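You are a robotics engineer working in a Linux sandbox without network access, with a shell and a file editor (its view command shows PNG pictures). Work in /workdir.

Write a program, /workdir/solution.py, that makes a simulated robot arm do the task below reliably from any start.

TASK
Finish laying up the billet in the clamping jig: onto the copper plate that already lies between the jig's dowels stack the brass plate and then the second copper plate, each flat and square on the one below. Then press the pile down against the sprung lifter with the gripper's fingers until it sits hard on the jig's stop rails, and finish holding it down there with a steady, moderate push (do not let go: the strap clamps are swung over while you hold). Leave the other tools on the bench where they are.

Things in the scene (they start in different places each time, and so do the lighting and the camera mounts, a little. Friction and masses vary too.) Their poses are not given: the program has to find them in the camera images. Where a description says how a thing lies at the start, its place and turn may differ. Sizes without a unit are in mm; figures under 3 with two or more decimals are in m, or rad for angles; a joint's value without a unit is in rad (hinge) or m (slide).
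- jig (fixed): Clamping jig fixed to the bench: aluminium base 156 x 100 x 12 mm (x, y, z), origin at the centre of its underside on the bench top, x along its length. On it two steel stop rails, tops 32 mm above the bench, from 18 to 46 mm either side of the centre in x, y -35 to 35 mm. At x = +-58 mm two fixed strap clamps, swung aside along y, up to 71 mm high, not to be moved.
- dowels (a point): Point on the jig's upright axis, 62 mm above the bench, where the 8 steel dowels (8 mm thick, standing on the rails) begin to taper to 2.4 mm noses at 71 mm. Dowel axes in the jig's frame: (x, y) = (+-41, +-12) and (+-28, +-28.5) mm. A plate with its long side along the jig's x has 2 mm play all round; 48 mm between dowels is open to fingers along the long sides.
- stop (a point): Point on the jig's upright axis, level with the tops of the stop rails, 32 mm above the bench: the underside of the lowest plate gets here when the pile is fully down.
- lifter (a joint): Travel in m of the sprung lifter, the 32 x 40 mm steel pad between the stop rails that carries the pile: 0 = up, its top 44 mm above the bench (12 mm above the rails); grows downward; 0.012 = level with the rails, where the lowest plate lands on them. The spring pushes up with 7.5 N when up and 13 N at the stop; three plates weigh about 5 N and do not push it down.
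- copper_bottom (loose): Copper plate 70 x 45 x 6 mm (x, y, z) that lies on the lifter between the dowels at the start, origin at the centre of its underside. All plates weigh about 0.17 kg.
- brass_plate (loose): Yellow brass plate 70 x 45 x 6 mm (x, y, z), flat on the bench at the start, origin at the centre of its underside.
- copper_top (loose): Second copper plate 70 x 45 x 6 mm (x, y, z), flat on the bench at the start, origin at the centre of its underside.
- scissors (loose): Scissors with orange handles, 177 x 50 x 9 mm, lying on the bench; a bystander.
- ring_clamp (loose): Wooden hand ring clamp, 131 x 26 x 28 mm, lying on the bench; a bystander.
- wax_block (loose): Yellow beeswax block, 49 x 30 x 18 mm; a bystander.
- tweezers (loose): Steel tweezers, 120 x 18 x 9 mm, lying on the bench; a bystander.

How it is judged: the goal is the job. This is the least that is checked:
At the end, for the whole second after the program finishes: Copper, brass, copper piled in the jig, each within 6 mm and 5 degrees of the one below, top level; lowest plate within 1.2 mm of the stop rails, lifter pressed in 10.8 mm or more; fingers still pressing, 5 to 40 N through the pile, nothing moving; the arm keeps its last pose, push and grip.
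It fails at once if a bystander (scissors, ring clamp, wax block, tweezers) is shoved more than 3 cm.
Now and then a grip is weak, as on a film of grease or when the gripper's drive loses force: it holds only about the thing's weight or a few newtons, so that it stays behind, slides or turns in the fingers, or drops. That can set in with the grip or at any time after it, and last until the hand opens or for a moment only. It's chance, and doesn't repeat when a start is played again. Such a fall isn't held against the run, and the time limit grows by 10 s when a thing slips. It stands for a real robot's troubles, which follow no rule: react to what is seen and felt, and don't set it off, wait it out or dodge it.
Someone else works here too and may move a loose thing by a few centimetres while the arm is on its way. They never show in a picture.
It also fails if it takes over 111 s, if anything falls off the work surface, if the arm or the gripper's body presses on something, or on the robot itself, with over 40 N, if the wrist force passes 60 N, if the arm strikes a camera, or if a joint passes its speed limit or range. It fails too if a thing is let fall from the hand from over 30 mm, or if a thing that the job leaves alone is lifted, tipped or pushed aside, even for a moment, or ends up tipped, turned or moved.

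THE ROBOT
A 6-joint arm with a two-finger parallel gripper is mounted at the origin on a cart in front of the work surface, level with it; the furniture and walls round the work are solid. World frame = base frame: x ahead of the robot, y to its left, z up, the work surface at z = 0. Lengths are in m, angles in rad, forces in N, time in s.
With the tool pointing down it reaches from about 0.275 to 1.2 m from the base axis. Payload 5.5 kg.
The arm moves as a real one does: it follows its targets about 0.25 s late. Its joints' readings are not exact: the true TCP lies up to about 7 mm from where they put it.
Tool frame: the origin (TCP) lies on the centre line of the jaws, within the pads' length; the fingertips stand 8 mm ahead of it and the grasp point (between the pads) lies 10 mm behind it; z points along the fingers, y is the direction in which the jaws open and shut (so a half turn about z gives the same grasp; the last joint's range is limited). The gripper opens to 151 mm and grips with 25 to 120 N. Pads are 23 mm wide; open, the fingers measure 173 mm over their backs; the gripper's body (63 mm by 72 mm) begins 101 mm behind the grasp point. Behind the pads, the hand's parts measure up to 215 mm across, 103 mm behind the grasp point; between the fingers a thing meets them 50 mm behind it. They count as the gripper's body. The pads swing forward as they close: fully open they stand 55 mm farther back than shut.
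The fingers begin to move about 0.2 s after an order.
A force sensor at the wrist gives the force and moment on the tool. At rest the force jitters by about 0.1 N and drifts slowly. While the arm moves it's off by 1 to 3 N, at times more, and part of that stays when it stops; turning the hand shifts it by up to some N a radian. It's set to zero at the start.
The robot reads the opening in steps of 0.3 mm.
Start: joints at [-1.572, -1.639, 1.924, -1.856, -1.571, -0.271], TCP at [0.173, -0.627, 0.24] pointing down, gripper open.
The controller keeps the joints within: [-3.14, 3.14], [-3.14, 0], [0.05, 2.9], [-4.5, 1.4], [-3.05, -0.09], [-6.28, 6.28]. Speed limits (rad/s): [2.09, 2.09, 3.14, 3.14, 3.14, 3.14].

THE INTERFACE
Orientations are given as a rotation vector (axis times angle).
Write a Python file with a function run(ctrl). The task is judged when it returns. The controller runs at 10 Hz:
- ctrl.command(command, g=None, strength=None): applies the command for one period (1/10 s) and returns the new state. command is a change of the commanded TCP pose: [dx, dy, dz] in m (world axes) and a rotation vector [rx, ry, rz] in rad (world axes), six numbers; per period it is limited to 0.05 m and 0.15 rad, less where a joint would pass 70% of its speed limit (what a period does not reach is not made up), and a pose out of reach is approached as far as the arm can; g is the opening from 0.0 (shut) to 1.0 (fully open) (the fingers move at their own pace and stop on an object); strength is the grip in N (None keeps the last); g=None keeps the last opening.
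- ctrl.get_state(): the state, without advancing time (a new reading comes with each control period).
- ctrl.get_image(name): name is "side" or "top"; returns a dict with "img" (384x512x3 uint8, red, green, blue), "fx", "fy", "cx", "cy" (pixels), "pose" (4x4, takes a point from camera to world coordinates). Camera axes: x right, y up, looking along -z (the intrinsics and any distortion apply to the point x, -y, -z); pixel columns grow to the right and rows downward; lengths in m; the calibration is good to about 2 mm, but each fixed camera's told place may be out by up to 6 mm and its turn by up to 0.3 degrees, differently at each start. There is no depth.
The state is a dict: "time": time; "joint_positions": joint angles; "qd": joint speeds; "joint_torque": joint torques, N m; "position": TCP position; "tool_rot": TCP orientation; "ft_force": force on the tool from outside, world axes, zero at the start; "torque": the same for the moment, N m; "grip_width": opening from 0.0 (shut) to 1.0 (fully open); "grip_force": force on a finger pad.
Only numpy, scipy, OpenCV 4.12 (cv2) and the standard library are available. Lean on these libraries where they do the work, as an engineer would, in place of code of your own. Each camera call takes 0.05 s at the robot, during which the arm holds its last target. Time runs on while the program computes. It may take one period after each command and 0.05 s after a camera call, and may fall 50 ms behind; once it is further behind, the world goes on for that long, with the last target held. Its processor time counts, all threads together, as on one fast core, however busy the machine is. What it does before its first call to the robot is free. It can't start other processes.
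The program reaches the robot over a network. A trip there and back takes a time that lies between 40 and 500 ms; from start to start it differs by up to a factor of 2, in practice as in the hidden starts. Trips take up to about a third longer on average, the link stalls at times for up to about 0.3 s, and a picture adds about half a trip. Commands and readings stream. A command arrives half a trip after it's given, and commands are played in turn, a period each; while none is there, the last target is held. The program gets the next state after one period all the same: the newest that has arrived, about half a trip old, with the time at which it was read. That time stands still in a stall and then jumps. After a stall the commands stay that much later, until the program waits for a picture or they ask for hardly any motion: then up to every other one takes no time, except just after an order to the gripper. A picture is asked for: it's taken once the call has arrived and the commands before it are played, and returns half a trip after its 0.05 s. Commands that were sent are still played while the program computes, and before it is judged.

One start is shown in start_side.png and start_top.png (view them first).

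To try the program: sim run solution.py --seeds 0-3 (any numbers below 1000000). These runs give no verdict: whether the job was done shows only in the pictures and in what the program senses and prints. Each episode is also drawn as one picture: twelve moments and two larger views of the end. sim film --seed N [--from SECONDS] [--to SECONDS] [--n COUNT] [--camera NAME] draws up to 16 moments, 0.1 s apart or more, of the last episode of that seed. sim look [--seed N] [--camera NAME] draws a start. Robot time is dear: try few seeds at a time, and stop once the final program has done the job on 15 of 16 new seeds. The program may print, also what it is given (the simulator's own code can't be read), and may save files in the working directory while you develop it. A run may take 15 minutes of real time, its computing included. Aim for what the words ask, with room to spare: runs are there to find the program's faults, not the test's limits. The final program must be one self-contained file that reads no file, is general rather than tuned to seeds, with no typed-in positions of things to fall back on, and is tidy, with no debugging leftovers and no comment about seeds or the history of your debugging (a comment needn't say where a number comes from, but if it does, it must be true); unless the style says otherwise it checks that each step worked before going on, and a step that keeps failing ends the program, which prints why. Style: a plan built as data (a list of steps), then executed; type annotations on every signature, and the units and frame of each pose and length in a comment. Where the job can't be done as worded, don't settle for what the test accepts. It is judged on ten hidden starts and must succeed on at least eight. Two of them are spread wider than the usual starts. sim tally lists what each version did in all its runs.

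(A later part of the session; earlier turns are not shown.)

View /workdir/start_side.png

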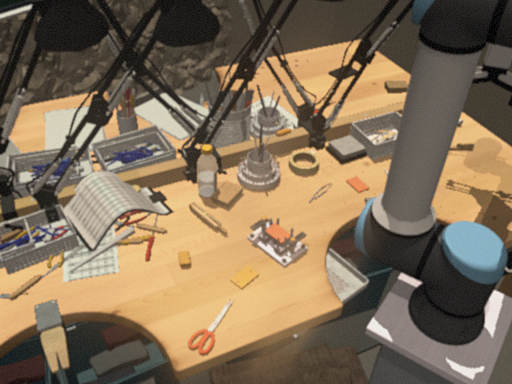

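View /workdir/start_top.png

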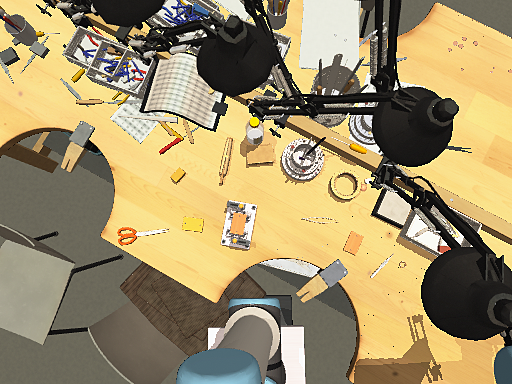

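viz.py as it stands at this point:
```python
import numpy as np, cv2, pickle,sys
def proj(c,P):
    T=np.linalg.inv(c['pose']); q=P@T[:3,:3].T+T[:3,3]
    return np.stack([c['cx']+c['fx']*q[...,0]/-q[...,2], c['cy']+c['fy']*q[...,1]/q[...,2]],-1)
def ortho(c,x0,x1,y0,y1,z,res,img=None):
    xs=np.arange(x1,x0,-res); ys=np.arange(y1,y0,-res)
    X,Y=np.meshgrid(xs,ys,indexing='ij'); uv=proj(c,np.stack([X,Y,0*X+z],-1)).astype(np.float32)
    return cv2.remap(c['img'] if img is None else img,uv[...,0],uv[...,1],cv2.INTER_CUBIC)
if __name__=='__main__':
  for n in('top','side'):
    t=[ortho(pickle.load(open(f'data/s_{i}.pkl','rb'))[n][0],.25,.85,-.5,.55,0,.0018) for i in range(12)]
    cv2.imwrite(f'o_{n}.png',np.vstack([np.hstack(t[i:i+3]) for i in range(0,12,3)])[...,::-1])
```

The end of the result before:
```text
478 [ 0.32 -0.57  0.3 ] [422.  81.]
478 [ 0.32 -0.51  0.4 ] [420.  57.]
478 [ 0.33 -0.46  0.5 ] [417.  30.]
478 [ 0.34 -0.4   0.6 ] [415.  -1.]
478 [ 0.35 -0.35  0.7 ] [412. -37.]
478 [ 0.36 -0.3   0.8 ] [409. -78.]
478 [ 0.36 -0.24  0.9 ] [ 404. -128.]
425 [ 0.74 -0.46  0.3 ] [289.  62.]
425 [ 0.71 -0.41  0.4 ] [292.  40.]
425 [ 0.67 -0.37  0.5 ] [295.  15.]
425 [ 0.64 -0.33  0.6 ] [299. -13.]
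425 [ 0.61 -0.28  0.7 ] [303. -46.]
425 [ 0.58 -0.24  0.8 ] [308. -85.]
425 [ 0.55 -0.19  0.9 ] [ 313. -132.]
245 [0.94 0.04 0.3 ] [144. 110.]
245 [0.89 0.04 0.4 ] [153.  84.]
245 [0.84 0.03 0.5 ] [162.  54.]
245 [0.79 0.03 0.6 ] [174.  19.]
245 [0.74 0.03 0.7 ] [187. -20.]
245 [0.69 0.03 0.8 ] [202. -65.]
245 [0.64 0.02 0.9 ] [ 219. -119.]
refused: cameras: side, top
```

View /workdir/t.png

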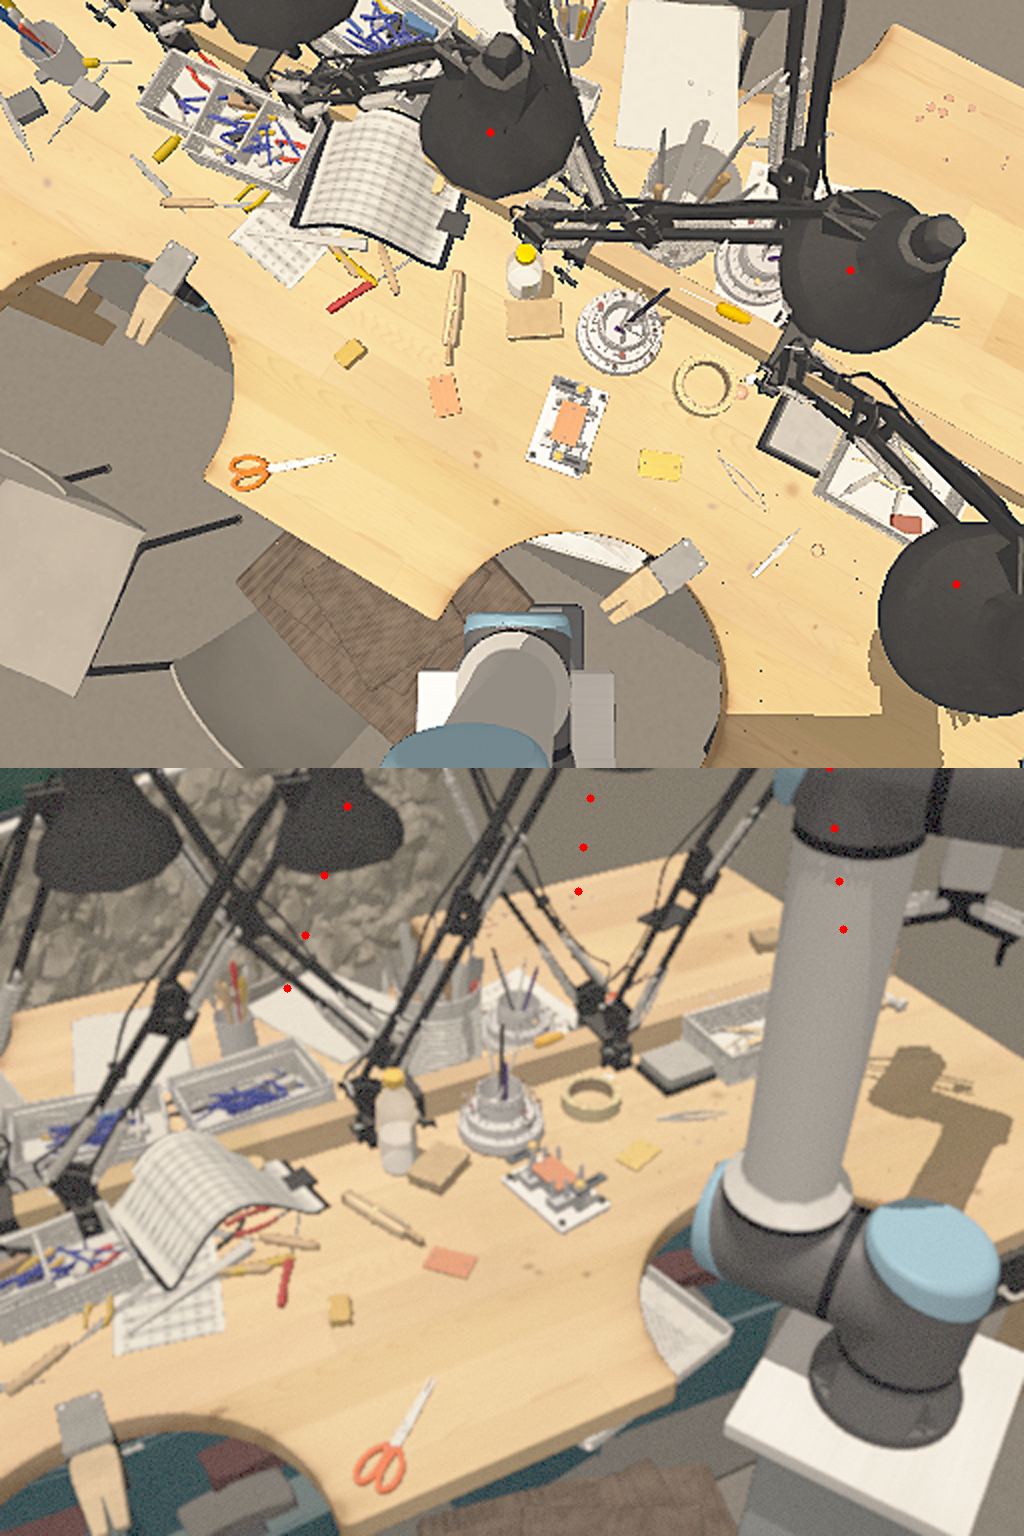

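```bash
cd /workdir; cat > exlib.py <<'E'
import numpy as np, pickle
from scipy.spatial.transform import Rotation as R
class A:
    def __init__(s,c):
        s.c=c; s.s=c.get_state(); s.p=s.s['position'].copy(); M=R.from_rotvec(s.s['tool_rot']).as_matrix(); s.a=np.arctan2(M[1,0],M[0,0]); s.log=[]; s.im=[]
    def step(s,d=(0,0,0),da=0,g=None,f=None):
        s.p=s.p+d; s.a+=da; s.s=s.c.command([*d,0,0,da],g,f); s.log.append(dict(s.s,cmd=s.p.copy(),a=s.a)); return s.s
    def wait(s,n,g=None,f=None):
        for i in range(n): s.step(g=g,f=f)
    def go(s,p,a=None,v=.25,g=None):
        p=np.array(p); a=s.a if a is None else a; p0,a0=s.p.copy(),s.a
        n=int(max(np.linalg.norm(p-p0)/v,abs(a-a0)/.9)*15)+3
        for i in range(1,n+1):
            t=i/n; t=t*t*(3-2*t); s.step(p0+(p-p0)*t-s.p,a0+(a-a0)*t-s.a,g)
    def snap(s,tag):
        s.im.append(dict(tag=tag,top=s.c.get_image('top'),side=s.c.get_image('side'),s=s.c.get_state()))
    def touch(s,v,th,zmin):
        f0=s.s['ft_force'][2]
        while s.s['ft_force'][2]-f0<th and s.p[2]>zmin: s.step((0,0,-v/10))
    def save(s,n): pickle.dump((s.log,s.im),open(n,'wb'))
E
cat > ex1_body.py <<'E'
def run(ctrl):
    a=A(ctrl); a.snap('start')
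    a.go([.10,-.36,.14],g=0.0); a.go([.27,-.26,.13],-.7); a.go([.38,0,.13],0); a.go([.43,.1,.06],0); a.wait(8); a.snap('closed60')
    for w in (0,45,75):
        a.go([.43,.1,.022],g=w/151); a.wait(12)
        a.touch(.005,3,-.02); a.wait(10); print(w,a.p,a.s['position'],a.s['ft_force'],a.s['grip_width']*151); a.snap('touch%d'%w)
    a.go([.43,.1,.05],g=0);a.wait(10)
    a.go([.43,.1,.02],.53); a.wait(8); a.snap('c+30')
    a.go([.43,.1,.02],-1.04); a.wait(8); a.snap('c-60')
    a.go([.555,-.087,.1],-.3,g=.3); a.wait(8); a.snap('overjig')
    a.save('ex1.pkl')
E
cat exlib.py ex1_body.py > ex1.py; sim run ex1.py --seeds 0
cat > pl.py <<'E'
import pickle,sys,numpy as np
from viz import *
log,im=pickle.load(open(sys.argv[1],'rb'))
t=[]
for m in im[1:]:
    for n in('top','side'):
        c=m[n]; u,v=proj(c,m['s']['position']+[0,0,.02]).astype(int)
        t.append(cv2.resize(cv2.getRectSubPix(c['img'],(108,108),(int(u),int(v))),None,fx=4,fy=4,interpolation=cv2.INTER_NEAREST))
while len(t)%4: t.append(0*t[0])
cv2.imwrite('t.png',np.vstack([np.hstack(t[i:i+4]) for i in range(0,len(t),4)])[...,::-1])
E
python3 pl.py ex1.pkl; python3 -c "
import pickle,numpy as np
np.set_printoptions(precision=2,suppress=True,linewidth=200)
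log,im=pickle.load(open('ex1.pkl','rb'))
for i,l in enumerate(log):
  if i%3==0 or l['ft_force'][2]>2: print('%.2f'%l['time'],l['cmd']*1e3,(l['position']-l['cmd'])*1e3,l['ft_force'],l['torque'],'%.1f %.1f'%(l['grip_width']*151,l['grip_force']))
"; python3 -c "import matplotlib"
```

View /workdir/t.png

```text
seed 0: stopped at 12.41 s: the force at the wrist passed 60 N (12.41 s)
  peaks (forces smoothed over 0.04 s; joint_speed as a share of its limit): {'wrist_N': 60.79, 'joint_speed': 0.3}
seed 0 drawn, picture: /workdir/pics/film_13_0.png
1 run
Traceback (most recent call last):
  File "/workdir/pl.py", line 3, in <module>
    log,im=pickle.load(open(sys.argv[1],'rb'))
                       ~~~~^^^^^^^^^^^^^^^^^^
FileNotFoundError: [Errno 2] No such file or directory: 'ex1.pkl'
Traceback (most recent call last):
  File "<string>", line 4, in <module>
    log,im=pickle.load(open('ex1.pkl','rb'))
                       ~~~~^^^^^^^^^^^^^^^^
FileNotFoundError: [Errno 2] No such file or directory: 'ex1.pkl'
Traceback (most recent call last):
  File "<string>", line 1, in <module>
    import matplotlib
ModuleNotFoundError: No module named 'matplotlib'
```

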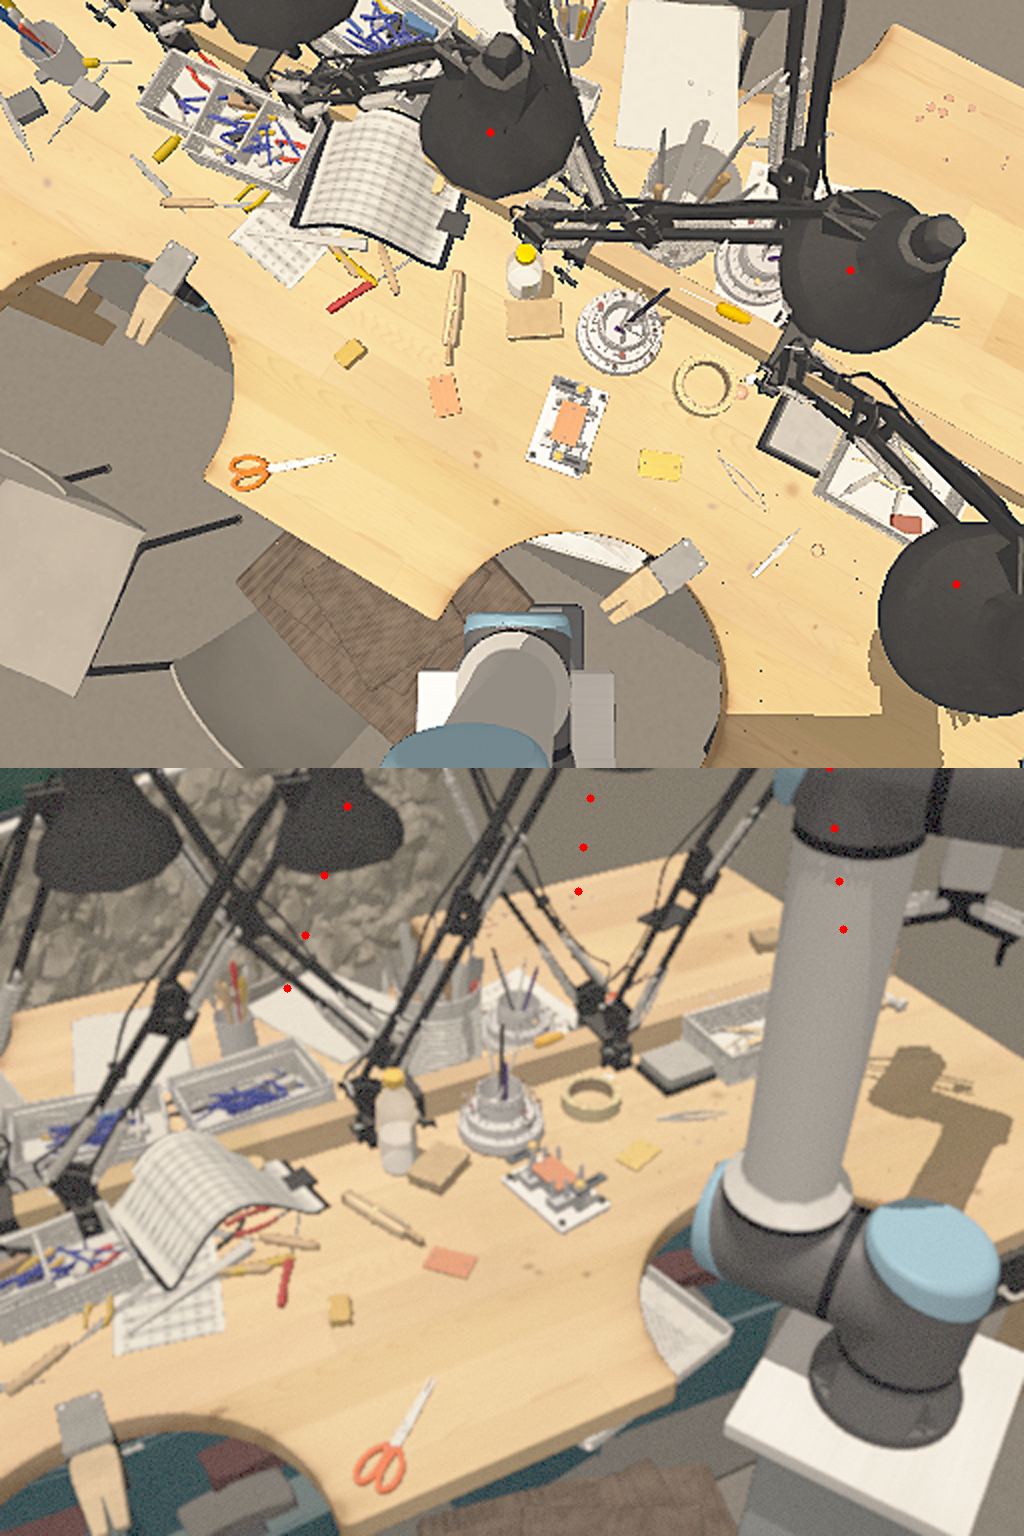

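```bash
cd /workdir; cat > ex1_body.py <<'E'
def run(ctrl):
  a=A(ctrl)
  try:
    a.snap('start')
    a.go([.10,-.36,.14],g=0.0); a.go([.27,-.26,.13],-.7); a.go([.38,0,.13],0); a.go([.43,.1,.06],0); a.wait(8); a.snap('closed60')
    z=.018
    for w in (0,45,75):
        a.go([.43,.1,z],g=w/151); a.wait(12)
        a.touch(.0015,2,-.02); a.wait(10); print(w,a.p,a.s['position'],a.s['ft_force'],a.s['grip_width']*151); a.snap('touch%d'%w)
        z=a.p[2]+.002; a.go([.43,.1,z]); a.save('ex1.pkl')
    a.go([.43,.1,.05],g=0);a.wait(10)
    a.go([.43,.1,.02],.53); a.wait(8); a.snap('c+30')
    a.go([.43,.1,.02],-1.04); a.wait(8); a.snap('c-60')
    a.go([.43,.1,.1])
    a.go([.555,-.087,.1],-.3,g=.3); a.wait(8); a.snap('overjig')
  finally:
    a.save('ex1.pkl')
E
cat exlib.py ex1_body.py > ex1.py; sim run ex1.py --seeds 0
python3 pl.py ex1.pkl; cat > lg.py <<'E'
import pickle,numpy as np,sys
np.set_printoptions(precision=2,suppress=True,linewidth=200)
log,im=pickle.load(open(sys.argv[1],'rb'))
for i,l in enumerate(log):
  if i%4==0 or l['ft_force'][2]>2: print('%.2f'%l['time'],l['cmd']*1e3,(l['position']-l['cmd'])*1e3,l['ft_force'],l['torque'],'%.1f %.1f'%(l['grip_width']*151,l['grip_force']))
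E
python3 lg.py ex1.pkl
```

View /workdir/t.png

```text
seed 0: ran (45.05 s)
  peaks (forces smoothed over 0.04 s; joint_speed as a share of its limit): {'wrist_N': 35.55, 'joint_speed': 0.3}
  printed:
    0 [0.43    0.1     0.01125] [0.43012453 0.09994449 0.01174752] [-16.72286556   1.30359258  29.43666895] 0.0
    45 [0.43    0.1     0.00785] [0.43014288 0.09993127 0.00835392] [-16.83314904   1.57645683  30.44117408] 44.97857427055703
    75 [0.43   0.1    0.0016] [0.43012779 0.09995434 0.00209665] [-17.43530127   2.03756434  31.16916315] 75.15053713527853
seed 0 drawn, picture: /workdir/pics/film_14_0.png
1 run
0.56 [ 172.71 -624.56  239.27] [ 0.53 -1.94  0.72] [-0.15 -0.02  0.05] [-0.  0. -0.] 150.9 0.0
0.96 [ 161.79 -584.85  224.37] [  9.81 -35.88  13.5 ] [-0.39 -1.04 -0.04] [-0.09 -0.03  0.  ] 133.3 0.0
1.36 [ 142.09 -513.16  197.47] [ 17.94 -66.16  25.16] [-0.12  1.42 -1.1 ] [-0.07 -0.01  0.  ] 63.1 0.0
1.76 [ 120.63 -435.08  168.17] [ 19.65 -73.34  28.38] [-0.36  0.76 -1.27] [0. 0. 0.] 0.6 0.0
2.16 [ 104.45 -376.19  146.07] [ 14.84 -56.18  22.14] [-0.9   0.53 -0.83] [0.06 0.02 0.  ] 0.0 0.0
2.56 [ 102.48 -358.54  139.85] [  1.95 -18.55   7.13] [-0.26  0.56  0.21] [0.09 0.03 0.  ] -0.0 0.0
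2.96 [ 149.56 -330.85  137.08] [-41.89 -26.07   3.  ] [-1.01 -0.03  0.6 ] [-0.04  0.12  0.01] 0.0 0.0
3.36 [ 220.44 -289.15  132.92] [-64.8  -39.32   3.92] [-0.78 -1.61 -0.66] [-0.03  0.06 -0.  ] 0.0 0.0
3.76 [ 267.52 -261.46  130.15] [-44.58 -27.66   2.7 ] [ 0.55 -0.04  0.8 ] [ 0.04 -0.04 -0.  ] -0.0 0.0
4.16 [ 277.36 -242.6   130.  ] [-13.08 -20.84   0.38] [ 0.05 -1.2  -0.47] [ 0.02 -0.06  0.01] 0.0 0.0
4.56 [ 303.79 -180.13  130.  ] [-23.99 -57.05   0.06] [-0.08  0.78 -1.09] [-0.07  0.05  0.01] 0.0 0.0
4.96 [337.92 -99.47 130.  ] [-30.66 -75.59   0.06] [-0.51 -0.46  0.48] [-0.04  0.04  0.01] 0.0 0.0
5.36 [367.43 -29.72 130.  ] [-26.66 -67.05   0.06] [-0.66  0.24  0.42] [ 0.03 -0.01  0.  ] -0.0 0.0
5.76 [380.   0. 130.] [-11.86 -30.36   0.1 ] [-0.44 -0.6   0.3 ] [ 0.1  -0.02  0.01] -0.0 0.0
6.16 [397.6   35.2  105.36] [-17.07 -35.16  22.77] [-1.47 -0.33  0.58] [-0.04  0.05  0.  ] 0.0 0.0
6.56 [424.8   89.6   67.28] [-24.01 -50.48  35.02] [-2.93 -2.07 -0.22] [-0.02  0.02  0.01] 0.0 0.0
6.96 [430. 100.  60.] [ -5.64 -12.66   8.68] [-1.09 -0.03 -0.01] [ 0.11 -0.03  0.01] -0.0 0.0
7.36 [430. 100.  60.] [-0.31 -0.74  0.51] [-0.44 -0.27 -0.18] [0.02 0.   0.01] -0.0 0.0
8.28 [430.   100.    45.22] [ 0.02 -0.02 14.8 ] [-0.32 -0.17 -0.24] [ 0. -0.  0.] 0.0 0.0
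8.68 [430. 100.  18.] [ 0.36 -0.07 22.2 ] [-0.62 -0.8  -0.76] [0.01 0.   0.01] 0.0 0.0
9.08 [430. 100.  18.] [-0.05 -0.02  1.62] [-1.5  -0.77  0.02] [0.01 0.02 0.01] 0.0 0.0
9.48 [430. 100.  18.] [-0.   -0.01  0.08] [-0.84 -0.36  0.15] [0.01 0.01 0.01] -0.0 0.0
9.88 [430.   100.    17.85] [ 0.   -0.01  0.16] [-0.83 -0.49  0.  ] [-0.    0.01  0.01] 0.0 0.0
10.28 [430.   100.    17.25] [ 0.01 -0.    0.55] [-0.73 -0.41  0.14] [-0.01  0.01  0.  ] 0.0 0.0
10.68 [430.   100.    16.65] [-0.01 -0.    0.58] [-0.59 -0.32  0.33] [0.01 0.01 0.01] 0.0 0.0
11.08 [430.   100.    16.05] [ 0.03 -0.03  0.6 ] [-0.76 -0.39 -0.04] [0.   0.01 0.01] 0.0 0.0
11.48 [430.   100.    15.45] [ 0.02 -0.02  0.6 ] [-1.   -0.21 -0.25] [0.01 0.02 0.02] 0.0 0.0
11.88 [430.   100.    14.85] [ 0.03 -0.02  0.6 ] [-0.86 -0.33 -0.2 ] [ 0.01  0.01 -0.  ] 0.0 0.0
12.28 [430.   100.    14.25] [ 0.01 -0.01  0.59] [-0.72 -0.13 -0.21] [0.   0.   0.01] 0.0 0.0
12.68 [430.   100.    13.65] [-0.   -0.01  0.57] [-0.71 -0.11 -0.17] [0.01 0.   0.01] -0.0 0.0
13.08 [430.   100.    13.05] [-0.   -0.02  0.58] [-0.34 -0.06  0.16] [0.01 0.   0.01] 0.0 0.0
13.48 [430.   100.    12.45] [ 0.   -0.01  0.58] [-0.97  0.02  0.07] [0.01 0.01 0.01] 0.0 0.0
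13.88 [430.   100.    11.85] [0.01 0.   0.58] [-0.77 -0.2  -0.06] [0.02 0.01 0.  ] 0.0 0.0
14.28 [430.   100.    11.25] [ 0.02 -0.01  0.62] [-3.49  0.24  5.24] [0.12 1.01 0.  ] 0.0 2.6
14.38 [430.   100.    11.25] [ 0.07 -0.04  0.59] [-7.24  0.46 12.13] [0.26 2.49 0.02] 0.0 6.0
14.48 [430.   100.    11.25] [ 0.09 -0.05  0.54] [-11.07   0.84  19.23] [0.4  4.02 0.01] 0.0 9.6
14.58 [430.   100.    11.25] [ 0.1  -0.05  0.52] [-13.8    1.18  24.25] [0.5  5.14 0.01] 0.0 12.1
14.68 [430.   100.    11.25] [ 0.11 -0.05  0.51] [-15.44   1.23  26.97] [0.55 5.75 0.01] 0.0 13.5
14.78 [430.   100.    11.25] [ 0.13 -0.07  0.52] [-16.19   1.26  28.34] [0.57 6.05 0.01] 0.0 14.1
14.88 [430.   100.    11.25] [ 0.11 -0.06  0.49] [-16.59   1.23  28.88] [0.59 6.2  0.01] 0.0 14.4
14.98 [430.   100.    11.25] [ 0.13 -0.06  0.51] [-16.7    1.29  29.16] [0.59 6.26 0.  ] 0.0 14.6
15.08 [430.   100.    11.25] [ 0.12 -0.07  0.5 ] [-16.82   1.41  29.38] [0.59 6.3  0.01] 0.0 14.6
15.18 [430.   100.    11.25] [ 0.12 -0.06  0.49] [-16.82   1.34  29.41] [0.59 6.31 0.01] 0.0 14.7
15.28 [430.   100.    11.25] [ 0.12 -0.06  0.5 ] [-16.72   1.3   29.44] [0.6  6.32 0.02] 0.0 14.7
15.92 [430.   100.    11.77] [ 0.14 -0.07 -0.01] [-16.84   1.17  29.47] [0.58 6.33 0.01] 0.0 14.7
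16.02 [430.   100.    12.73] [ 0.1  -0.06 -0.99] [-16.74   1.26  29.31] [0.58 6.29 0.01] 0.0 14.6
16.12 [430.   100.    13.25] [ 0.1  -0.05 -1.47] [-12.94   0.94  21.91] [0.45 4.79 0.01] 0.0 10.9
16.22 [430.   100.    13.25] [ 0.07 -0.02 -1.33] [-3.01 -0.07  3.11] [0.06 0.84 0.01] 0.0 1.5
16.42 [430.   100.    13.25] [ 0.03 -0.02 -0.54] [-1.17 -0.48  0.13] [0.01 0.02 0.  ] -0.0 0.0
16.82 [430.   100.    13.25] [ 0.02 -0.02 -0.02] [-0.78  0.04 -0.17] [0.01 0.   0.  ] 45.0 0.0
17.22 [430.   100.    13.25] [ 0.01 -0.01  0.01] [-0.82 -0.06 -0.18] [0.01 0.02 0.01] 45.0 0.0
17.62 [430.   100.    13.25] [ 0.01 -0.02  0.02] [-0.85 -0.09 -0.21] [0.01 0.   0.01] 45.0 0.0
18.02 [430.   100.    12.65] [ 0.  -0.   0.5] [-0.99 -0.03 -0.26] [0.02 0.01 0.01] 45.0 0.0
18.42 [430.   100.    12.05] [-0.01 -0.02  0.57] [-0.83 -0.23 -0.11] [0.01 0.01 0.  ] 45.0 0.0
18.82 [430.   100.    11.45] [-0.01 -0.02  0.58] [-0.84  0.08 -0.1 ] [0.01 0.01 0.  ] 45.0 0.0
19.22 [430.   100.    10.85] [ 0.02 -0.01  0.59] [-0.65 -0.11  0.  ] [0.01 0.01 0.  ] 45.0 0.0
19.62 [430.   100.    10.25] [ 0.01 -0.03  0.58] [-0.43 -0.03 -0.04] [0.02 0.   0.  ] 45.0 0.0
20.02 [430.   100.     9.65] [ 0.   -0.01  0.58] [-0.6   0.   -0.05] [ 0.01 -0.    0.01] 45.0 0.0
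20.42 [430.   100.     9.05] [ 0.01 -0.01  0.59] [-0.55 -0.09  0.09] [0.01 0.   0.01] 45.0 0.0
20.82 [430.   100.     8.45] [ 0.01 -0.01  0.58] [-0.43 -0.09  0.02] [ 0.01 -0.01 -0.  ] 45.0 0.0
21.22 [430.   100.     7.85] [ 0.02 -0.03  0.63] [-3.23  0.18  6.02] [ 0.09  1.12 -0.01] 45.0 2.9
21.32 [430.   100.     7.85] [ 0.07 -0.04  0.59] [-7.27  0.84 12.69] [ 0.23  2.6  -0.03] 45.0 6.4
21.42 [430.   100.     7.85] [ 0.08 -0.05  0.54] [-11.15   1.19  20.13] [ 0.38  4.14 -0.04] 45.0 10.0
21.52 [430.   100.     7.85] [ 0.09 -0.05  0.52] [-13.97   1.32  25.39] [ 0.49  5.27 -0.06] 45.0 12.6
21.62 [430.   100.     7.85] [ 0.12 -0.04  0.52] [-15.45   1.55  27.86] [ 0.55  5.87 -0.05] 45.0 13.9
21.72 [430.   100.     7.85] [ 0.15 -0.06  0.52] [-16.04   1.57  29.23] [ 0.56  6.17 -0.05] 45.0 14.6
21.82 [430.   100.     7.85] [ 0.12 -0.06  0.5 ] [-16.53   1.61  29.88] [ 0.58  6.31 -0.05] 45.0 14.9
21.92 [430.   100.     7.85] [ 0.12 -0.07  0.5 ] [-16.79   1.61  30.29] [ 0.58  6.39 -0.05] 45.0 15.0
22.02 [430.   100.     7.85] [ 0.13 -0.06  0.5 ] [-16.75   1.6   30.28] [ 0.58  6.42 -0.05] 45.0 15.1
22.12 [430.   100.     7.85] [ 0.12 -0.06  0.5 ] [-16.77   1.58  30.4 ] [ 0.59  6.43 -0.05] 45.0 15.1
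22.22 [430.   100.     7.85] [ 0.14 -0.07  0.5 ] [-16.83   1.58  30.44] [ 0.59  6.44 -0.06] 45.0 15.2
22.85 [430.   100.     8.37] [ 0.13 -0.06 -0.02] [-16.77   1.7   30.37] [ 0.59  6.45 -0.06] 45.0 15.2
22.95 [430.   100.     9.33] [ 0.1  -0.07 -0.99] [-16.79   1.67  30.26] [ 0.58  6.42 -0.05] 45.0 15.1
23.05 [430.   100.     9.85] [ 0.1  -0.05 -1.47] [-13.17   1.2   23.04] [ 0.43  4.92 -0.05] 45.0 11.4
23.15 [430.   100.     9.85] [ 0.04 -0.02 -1.34] [-2.89  0.33  3.52] [ 0.05  0.92 -0.02] 45.0 1.8
23.35 [430.   100.     9.85] [ 0.04 -0.02 -0.54] [-0.54  0.22 -0.  ] [ 0.03 -0.    0.01] 45.0 0.0
23.75 [430.   100.     9.85] [-0.01 -0.02 -0.03] [-0.88  0.06 -0.06] [0.02 0.   0.01] 74.9 0.0
24.15 [430.   100.     9.85] [-0.   -0.01  0.  ] [-0.66 -0.04  0.07] [0.02 0.01 0.  ] 74.9 0.0
24.55 [430.   100.     9.85] [-0.   -0.02  0.  ] [-0.55 -0.11 -0.21] [0.01 0.01 0.01] 74.9 0.0
24.95 [430.   100.     9.25] [ 0.02 -0.02  0.51] [-0.59 -0.1  -0.16] [0.02 0.01 0.01] 74.9 0.0
25.35 [430.   100.     8.65] [ 0.   -0.01  0.58] [-0.97 -0.12 -0.15] [0.01 0.01 0.01] 74.9 0.0
25.75 [430.   100.     8.05] [-0.   -0.01  0.58] [-0.78 -0.14  0.33] [0.   0.   0.01] 74.9 0.0
26.15 [430.   100.     7.45] [-0.   -0.01  0.57] [-0.61 -0.33  0.23] [0.01 0.   0.01] 74.9 0.0
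26.55 [430.   100.     6.85] [ 0.   -0.02  0.59] [-0.82 -0.4  -0.02] [0.   0.01 0.01] 74.9 0.0
26.92 [430.   100.     6.25] [ 0.02 -0.    0.65] [-0.88 -0.43 -0.01] [0.   0.02 0.  ] 74.9 0.0
27.35 [430.   100.     5.65] [-0.   -0.    0.63] [-0.64 -0.35 -0.25] [0.   0.01 0.01] 74.9 0.0
27.75 [430.   100.     5.05] [ 0.   -0.01  0.6 ] [-0.81 -0.28  0.04] [0.01 0.01 0.01] 74.9 0.0
28.15 [430.   100.     4.45] [-0.   -0.01  0.6 ] [-0.75 -0.2  -0.26] [0.01 0.02 0.01] 74.9 0.0
28.55 [430.   100.     3.85] [ 0.01 -0.01  0.62] [-0.73 -0.23 -0.12] [0.01 0.01 0.01] 74.9 0.0
28.95 [430.   100.     3.25] [ 0.   -0.01  0.61] [-0.64  0.07  0.08] [0.01 0.   0.  ] 74.9 0.0
29.35 [430.   100.     2.65] [-0.01 -0.02  0.61] [-0.65 -0.06  0.32] [0.02 0.   0.01] 74.9 0.0
29.75 [430.   100.     2.05] [ 0.   -0.01  0.61] [-0.59  0.13 -0.07] [0.01 0.01 0.  ] 74.9 0.0
30.05 [430.  100.    1.6] [ 0.02 -0.02  0.65] [-3.04  0.63  4.82] [ 0.05  0.92 -0.07] 74.9 2.5
30.15 [430.  100.    1.6] [ 0.05 -0.05  0.59] [-7.06  0.87 12.17] [ 0.18  2.41 -0.11] 75.2 6.1
30.15 [430.  100.    1.6] [ 0.05 -0.05  0.59] [-7.06  0.87 12.17] [ 0.18  2.41 -0.11] 75.2 6.1
30.35 [430.  100.    1.6] [ 0.07 -0.05  0.49] [-13.93   1.76  25.09] [ 0.44  5.19 -0.14] 75.2 12.6
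30.45 [430.  100.    1.6] [ 0.12 -0.06  0.52] [-15.77   1.8   28.31] [ 0.5   5.87 -0.15] 75.2 14.2
30.55 [430.  100.    1.6] [ 0.14 -0.06  0.52] [-16.62   1.67  29.82] [ 0.53  6.21 -0.16] 75.2 14.9
30.65 [430.  100.    1.6] [ 0.12 -0.06  0.49] [-16.92   1.99  30.61] [ 0.55  6.38 -0.16] 75.2 15.3
30.75 [430.  100.    1.6] [ 0.13 -0.06  0.5 ] [-17.25   1.96  31.01] [ 0.56  6.45 -0.16] 75.2 15.5
30.85 [430.  100.    1.6] [ 0.12 -0.06  0.49] [-17.17   1.97  31.08] [ 0.56  6.48 -0.16] 75.2 15.6
30.95 [430.  100.    1.6] [ 0.13 -0.06  0.51] [-17.39   1.91  31.3 ] [ 0.55  6.5  -0.16] 75.2 15.6
31.05 [430.  100.    1.6] [ 0.13 -0.05  0.5 ] [-17.44   2.04  31.17] [ 0.56  6.5  -0.15] 75.2 15.6
31.70 [430.   100.     2.12] [ 0.1  -0.05 -0.03] [-17.3    1.93  31.26] [ 0.55  6.51 -0.15] 75.2 15.6
31.80 [430.   100.     3.08] [ 0.12 -0.06 -0.99] [-17.3    1.78  31.19] [ 0.56  6.48 -0.15] 75.2 15.5
31.90 [430.  100.    3.6] [ 0.11 -0.07 -1.46] [-13.51   1.54  23.39] [ 0.4   4.99 -0.15] 75.2 11.8
32.00 [430.   100.     8.43] [ 0.06 -0.02 -6.14] [-3.07  0.43  3.93] [ 0.05  0.98 -0.08] 75.2 2.0
32.30 [430.   100.    45.17] [ -0.11  -0.   -37.44] [-0.03 -0.15 -1.53] [ 0.02 -0.01  0.01] 67.3 0.0
32.70 [430. 100.  50.] [ 0.44 -0.08 -7.81] [-0.19  0.29  0.93] [ 0.02 -0.    0.01] 3.4 0.0
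33.10 [430. 100.  50.] [ 0.08 -0.03 -0.38] [-1.05  0.15  0.46] [0.02 0.01 0.01] 0.0 0.0
33.50 [430.  100.   49.3] [ 0.   -0.01  0.7 ] [-0.81  0.06  0.29] [0.02 0.02 0.01] -0.0 0.0
33.90 [430.   100.    37.04] [ 0.06 -0.02 10.98] [-0.36 -0.78  0.81] [0.01 0.01 0.  ] 0.0 0.0
34.30 [430.   100.    22.61] [ 0.09 -0.04 13.34] [-1.18 -0.14 -0.5 ] [0.02 0.   0.01] 0.0 0.0
34.70 [430. 100.  20.] [ 0.01 -0.03  3.15] [-1.05 -0.47  0.32] [0.02 0.   0.01] 0.0 0.0
35.10 [430. 100.  20.] [ 0.   -0.02  0.19] [-0.32 -0.41 -0.1 ] [ 0.01  0.   -0.  ] 0.0 0.0
36.03 [430. 100.  20.] [-0.01  0.01  0.01] [-0.74 -0.43 -0.2 ] [ 0.  0. -0.] 0.0 0.0
36.43 [430. 100.  20.] [-0.   -0.02  0.01] [-1.13 -0.43 -0.32] [-0.    0.01  0.02] 0.0 0.0
36.83 [430. 100.  20.] [-0.01 -0.01  0.  ] [-0.64 -0.54  0.69] [ 0.03 -0.01 -0.01] 0.0 0.0
37.23 [430. 100.  20.] [-0.   -0.01  0.01] [-0.63 -0.66  0.31] [ 0.   -0.    0.01] 0.0 0.0
37.63 [430. 100.  20.] [ 0.   -0.02  0.01] [-1.24 -0.47 -0.52] [0.01 0.   0.  ] 0.0 0.0
38.03 [430. 100.  20.] [-0.02 -0.01 -0.  ] [-1.6   0.63  0.3 ] [0.02 0.01 0.01] 0.0 0.0
38.43 [430. 100.  20.] [ 0.   -0.01  0.01] [-0.14 -0.96  0.38] [ 0.01 -0.02  0.  ] -0.0 0.0
38.83 [430. 100.  20.] [ 0.02 -0.02  0.03] [-0.57  0.48  0.27] [ 0.02 -0.01  0.  ] -0.0 0.0
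39.23 [430. 100.  20.] [ 0.02 -0.02  0.03] [-0.61  0.97  0.  ] [ 0.04 -0.    0.01] -0.0 0.0
40.16 [430.   100.    24.43] [ 0.02 -0.02 -4.41] [-0.35  0.72  0.08] [ 0.04 -0.02  0.01] 0.0 0.0
40.56 [430.   100.    84.14] [ -0.07  -0.01 -52.41] [ 0.15  0.34 -0.79] [ 0.03 -0.01  0.01] 0.0 0.0
40.96 [435.37  91.96 100.  ] [ -4.62   7.89 -16.7 ] [-0.14 -0.65  0.34] [0.04 0.   0.  ] 0.0 0.0
41.36 [469.55  40.83 100.  ] [-30.61  46.17  -0.91] [-1.    0.73 -0.29] [0.12 0.07 0.  ] 39.7 0.0
41.76 [515.45 -27.83 100.  ] [-42.12  64.35   0.21] [ 0.17  2.   -0.25] [0.05 0.02 0.  ] 45.3 0.0
42.16 [549.63 -78.96 100.  ] [-32.12  49.5    0.39] [-0.04 -0.99  0.55] [-0.02 -0.02  0.01] 45.3 0.0
42.56 [555. -87. 100.] [-6.58 10.35  0.16] [-1.3  -0.64 -0.15] [-0.08 -0.06  0.01] 45.3 0.0
42.96 [555. -87. 100.] [-0.38  0.55  0.01] [-0.58  0.15 -0.12] [0.01 0.   0.01] 45.3 0.0
```

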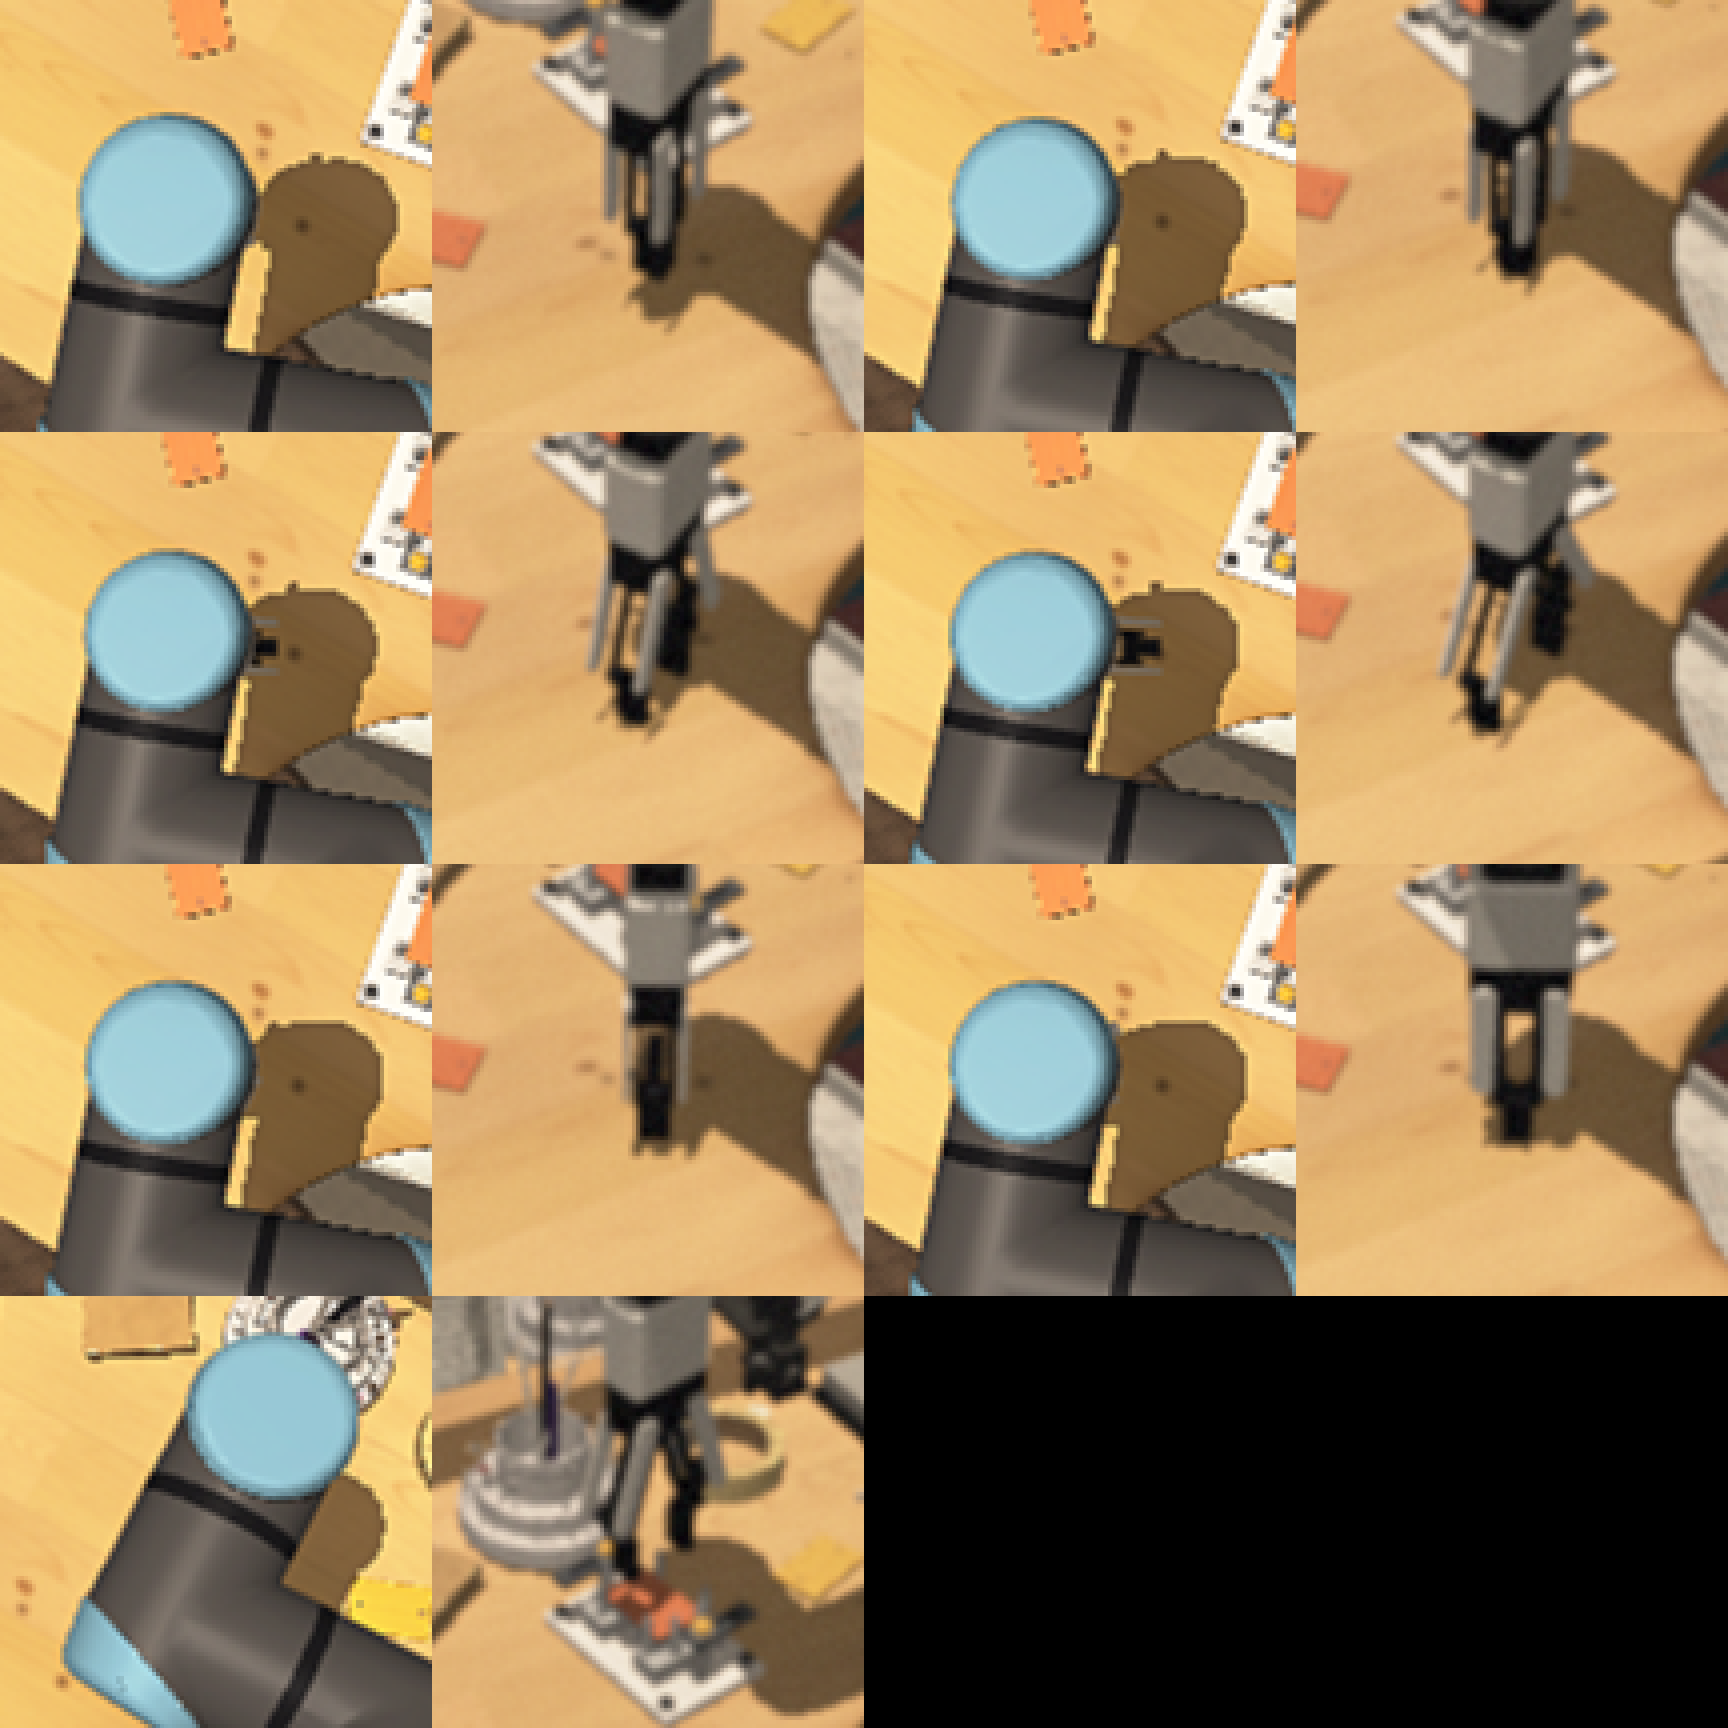

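```bash
cd /workdir; cat > vis.py <<'E'
import numpy as np, cv2, pickle, time
from scipy.optimize import least_squares
from viz import proj, ortho
def box(x,y,z):
    return np.array([[a,b,c] for a in x for b in y for c in z])*1e-3
def post(x,y,r,z,r2=None):
    t=np.arange(8)*np.pi/4
    return np.array([[x+q*np.cos(a),y+q*np.sin(a),h] for a in t for q,h in zip((r,r2 or r),z)])*1e-3
def place(P,pose):
    c,s=np.cos(pose[3]),np.sin(pose[3])
    return P@np.array([[c,s,0],[-s,c,0],[0,0,1]])+pose[:3]
def cover(uv,shape):
    out=np.zeros(shape,np.float32)
    h=uv[cv2.convexHull(uv.astype(np.float32),returnPoints=False)[:,0]]
    lo=np.maximum(np.floor(h.min(0))-1,0).astype(int); hi=np.minimum(np.ceil(h.max(0))+2,shape[::-1]).astype(int)
    if (hi<=lo).any(): return out
    e=np.roll(h,-1,0)-h; e/=np.linalg.norm(e,axis=1)[:,None]+1e-9
    u=np.arange(lo[0],hi[0])[None,None]; v=np.arange(lo[1],hi[1])[None,:,None]
    d=e[:,0,None,None]*(v-h[:,1,None,None])-e[:,1,None,None]*(u-h[:,0,None,None])
    out[lo[1]:hi[1],lo[0]:hi[0]]=np.clip(d.min(0)+.5,0,1)
    return out
def feats(img,s):
    im=img.astype(np.float32)
    if s: im=cv2.GaussianBlur(im,(0,0),s)
    L=np.log(im+8)
    return dict(copper=L[...,0]-L[...,1],brass=L[...,1]-L[...,2],jig=L[...,2]-L[...,0])
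def scan(c,f,size,z,res=.003,hole=None):
    o=ortho(c,.2,.85,-.6,.6,z,res,f); best=None
    n=int((np.hypot(*size)/2+.012)/res); g=-np.arange(-n,n+1)*res; X,Y=np.meshgrid(g,g,indexing='ij')
    S=[];A=np.arange(0,180,10)*np.pi/180
    for a in A:
        u=abs(X*np.cos(a)+Y*np.sin(a)); v=abs(-X*np.sin(a)+Y*np.cos(a))
        T=np.clip(np.minimum(size[0]/2-u,size[1]/2-v)/res/1.5+.5,0,1)
        if hole: T-=np.clip(np.minimum(hole[0]/2-u,hole[1]/2-v)/res/1.5+.5,0,1)
        S.append(cv2.matchTemplate(o,T.astype(np.float32),cv2.TM_CCOEFF_NORMED))
    S=np.array(S); M=S.max(0); out=[]
    for k in range(3):
        i,j=np.unravel_index(M.argmax(),M.shape); out.append((M[i,j],.85-(i+n)*res,.6-(j+n)*res,A[S[:,i,j].argmax()])); cv2.circle(M,(int(j),int(i)),12,0,-1)
    return np.array(out)
if __name__=='__main__':
  np.set_printoptions(precision=2,suppress=True,linewidth=200)
  for i in range(12):
    d=pickle.load(open(f'data/s_{i}.pkl','rb'))
    for n in('top','side'):
        c=d[n][0]; F=feats(c['img'],.7); t=time.time()
        r=[scan(c,F['jig'],(.156,.1),.012,hole=(.07,.045) if n=='top' else None),scan(c,F['brass'],(.07,.045),.005),scan(c,F['copper'],(.07,.045),.005)]
        print(i,n[0],*[f'{x[0]} {x[1,:3]}|' for x in r],round(time.time()-t,2))
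E
python3 vis.py
```

```text
0 t [ 0.83  0.55 -0.08  2.79] [ 0.57  0.72 -0.18]| [ 0.98  0.49 -0.24  1.4 ] [0.89 0.61 0.13]| [0.97 0.61 0.13 0.17] [ 0.95  0.56 -0.09]| 0.09
0 s [ 0.64  0.71 -0.17  2.09] [ 0.63  0.53 -0.05]| [ 0.98  0.48 -0.23  1.4 ] [0.74 0.67 0.29]| [1.   0.26 0.52 0.  ] [0.98 0.59 0.14]| 0.07
1 t [ 0.87  0.48 -0.07  0.35] [ 0.6   0.71 -0.17]| [0.99 0.39 0.22 0.7 ] [ 0.89  0.58 -0.17]| [ 0.97  0.58 -0.17  1.22] [ 0.95  0.48 -0.07]| 0.08
1 s [ 0.73  0.47 -0.06  0.35] [ 0.67  0.72 -0.18]| [0.97 0.39 0.21 0.7 ] [0.76 0.63 0.25]| [ 0.93  0.58 -0.17  1.22] [0.93 0.39 0.22]| 0.08
2 t [0.84 0.5  0.05 2.79] [ 0.6   0.72 -0.17]| [ 0.97  0.48 -0.12  0.52] [0.85 0.5  0.06]| [0.96 0.57 0.17 1.4 ] [0.95 0.5  0.06]| 0.07
2 s [ 0.68  0.73 -0.17  2.09] [ 0.62  0.53 -0.48]| [ 0.97  0.48 -0.11  0.52] [0.75 0.67 0.33]| [1.   0.27 0.52 0.17] [0.97 0.57 0.19]| 0.08
3 t [0.87 0.56 0.01 0.  ] [ 0.6   0.71 -0.18]| [ 0.97  0.57 -0.19  1.22] [0.91 0.56 0.01]| [0.97 0.44 0.25 1.57] [0.93 0.56 0.01]| 0.08
3 s [ 0.66  0.72 -0.19  2.09] [0.65 0.56 0.02]| [ 0.97  0.57 -0.2   1.22] [0.75 0.68 0.26]| [0.99 0.45 0.25 1.57] [ 0.93  0.57 -0.19]| 0.09
4 t [ 0.82  0.52 -0.07  2.79] [ 0.54  0.7  -0.17]| [0.96 0.47 0.21 1.75] [ 0.83  0.52 -0.07]| [ 0.96  0.41 -0.22  2.09] [ 0.92  0.52 -0.07]| 0.09
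4 s [ 0.69  0.72 -0.18  2.09] [ 0.64  0.5  -0.04]| [0.94 0.47 0.22 1.75] [0.75 0.67 0.29]| [ 0.95  0.41 -0.21  2.09] [ 0.92  0.54 -0.1 ]| 0.07
5 t [ 0.83  0.55 -0.06  2.97] [ 0.5   0.71 -0.19]| [ 0.96  0.56 -0.2   2.97] [ 0.87  0.56 -0.06]| [0.93 0.57 0.17 0.  ] [ 0.87  0.56 -0.06]| 0.07
5 s [ 0.63  0.72 -0.19  2.09] [ 0.59  0.51 -0.04]| [ 0.96  0.56 -0.2   2.97] [0.74 0.68 0.28]| [0.97 0.57 0.17 2.97] [ 0.91  0.57 -0.1 ]| 0.09
6 t [0.83 0.57 0.03 0.  ] [ 0.55  0.71 -0.18]| [ 0.97  0.43 -0.25  2.79] [0.89 0.58 0.03]| [0.96 0.41 0.23 2.62] [0.85 0.57 0.03]| 0.07
6 s [ 0.67  0.72 -0.18  2.09] [0.61 0.56 0.06]| [ 0.97  0.43 -0.24  2.62] [0.77 0.66 0.24]| [0.98 0.42 0.23 2.62] [ 0.89  0.6  -0.  ]| 0.07
7 t [0.82 0.61 0.12 2.97] [ 0.58  0.71 -0.18]| [0.98 0.45 0.11 2.09] [ 0.87  0.48 -0.15]| [ 0.97  0.48 -0.15  1.05] [0.96 0.62 0.12]| 0.09
7 s [ 0.67  0.72 -0.18  2.09] [ 0.59  0.74 -0.21]| [0.96 0.45 0.11 2.09] [0.75 0.25 0.51]| [ 0.97  0.48 -0.14  1.05] [0.9  0.64 0.09]| 0.1
8 t [ 0.83  0.56 -0.03  0.17] [ 0.55  0.71 -0.19]| [ 0.98  0.47 -0.19  1.75] [ 0.86  0.57 -0.03]| [ 0.94  0.57 -0.03  0.17] [0.84 0.46 0.11]| 0.09
8 s [ 0.67  0.72 -0.2   2.09] [ 0.66  0.56 -0.02]| [ 0.98  0.47 -0.2   1.75] [0.74 0.64 0.24]| [0.97 0.46 0.1  2.62] [ 0.91  0.59 -0.08]| 0.1
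9 t [0.87 0.48 0.01 0.17] [ 0.54  0.72 -0.17]| [ 0.97  0.44 -0.18  1.22] [0.86 0.49 0.01]| [0.94 0.48 0.19 1.05] [0.92 0.49 0.01]| 0.09
9 s [ 0.68  0.72 -0.17  2.09] [0.63 0.47 0.04]| [ 0.97  0.43 -0.16  1.22] [ 0.7   0.78 -0.42]| [0.95 0.47 0.2  1.05] [ 0.9   0.49 -0.01]| 0.09
10 t [ 0.86  0.51 -0.05  2.97] [ 0.59  0.71 -0.18]| [0.98 0.58 0.26 1.92] [ 0.84  0.51 -0.05]| [ 0.87  0.51 -0.05  2.97] [ 0.82  0.26 -0.17]| 0.08
10 s [ 0.67  0.72 -0.17  2.09] [ 0.67  0.5  -0.01]| [0.96 0.58 0.27 1.92] [0.77 0.67 0.23]| [ 0.96  0.41 -0.21  0.  ] [ 0.89  0.53 -0.08]| 0.09
11 t [0.86 0.53 0.05 2.79] [ 0.6   0.71 -0.18]| [0.98 0.51 0.23 2.44] [0.82 0.53 0.05]| [ 0.98  0.49 -0.34  2.79] [0.95 0.53 0.05]| 0.08
11 s [ 0.68  0.74 -0.17  2.27] [ 0.62  0.75 -0.21]| [0.97 0.53 0.23 2.44] [0.75 0.68 0.26]| [ 0.97  0.5  -0.33  2.79] [0.88 0.57 0.01]| 0.08
```

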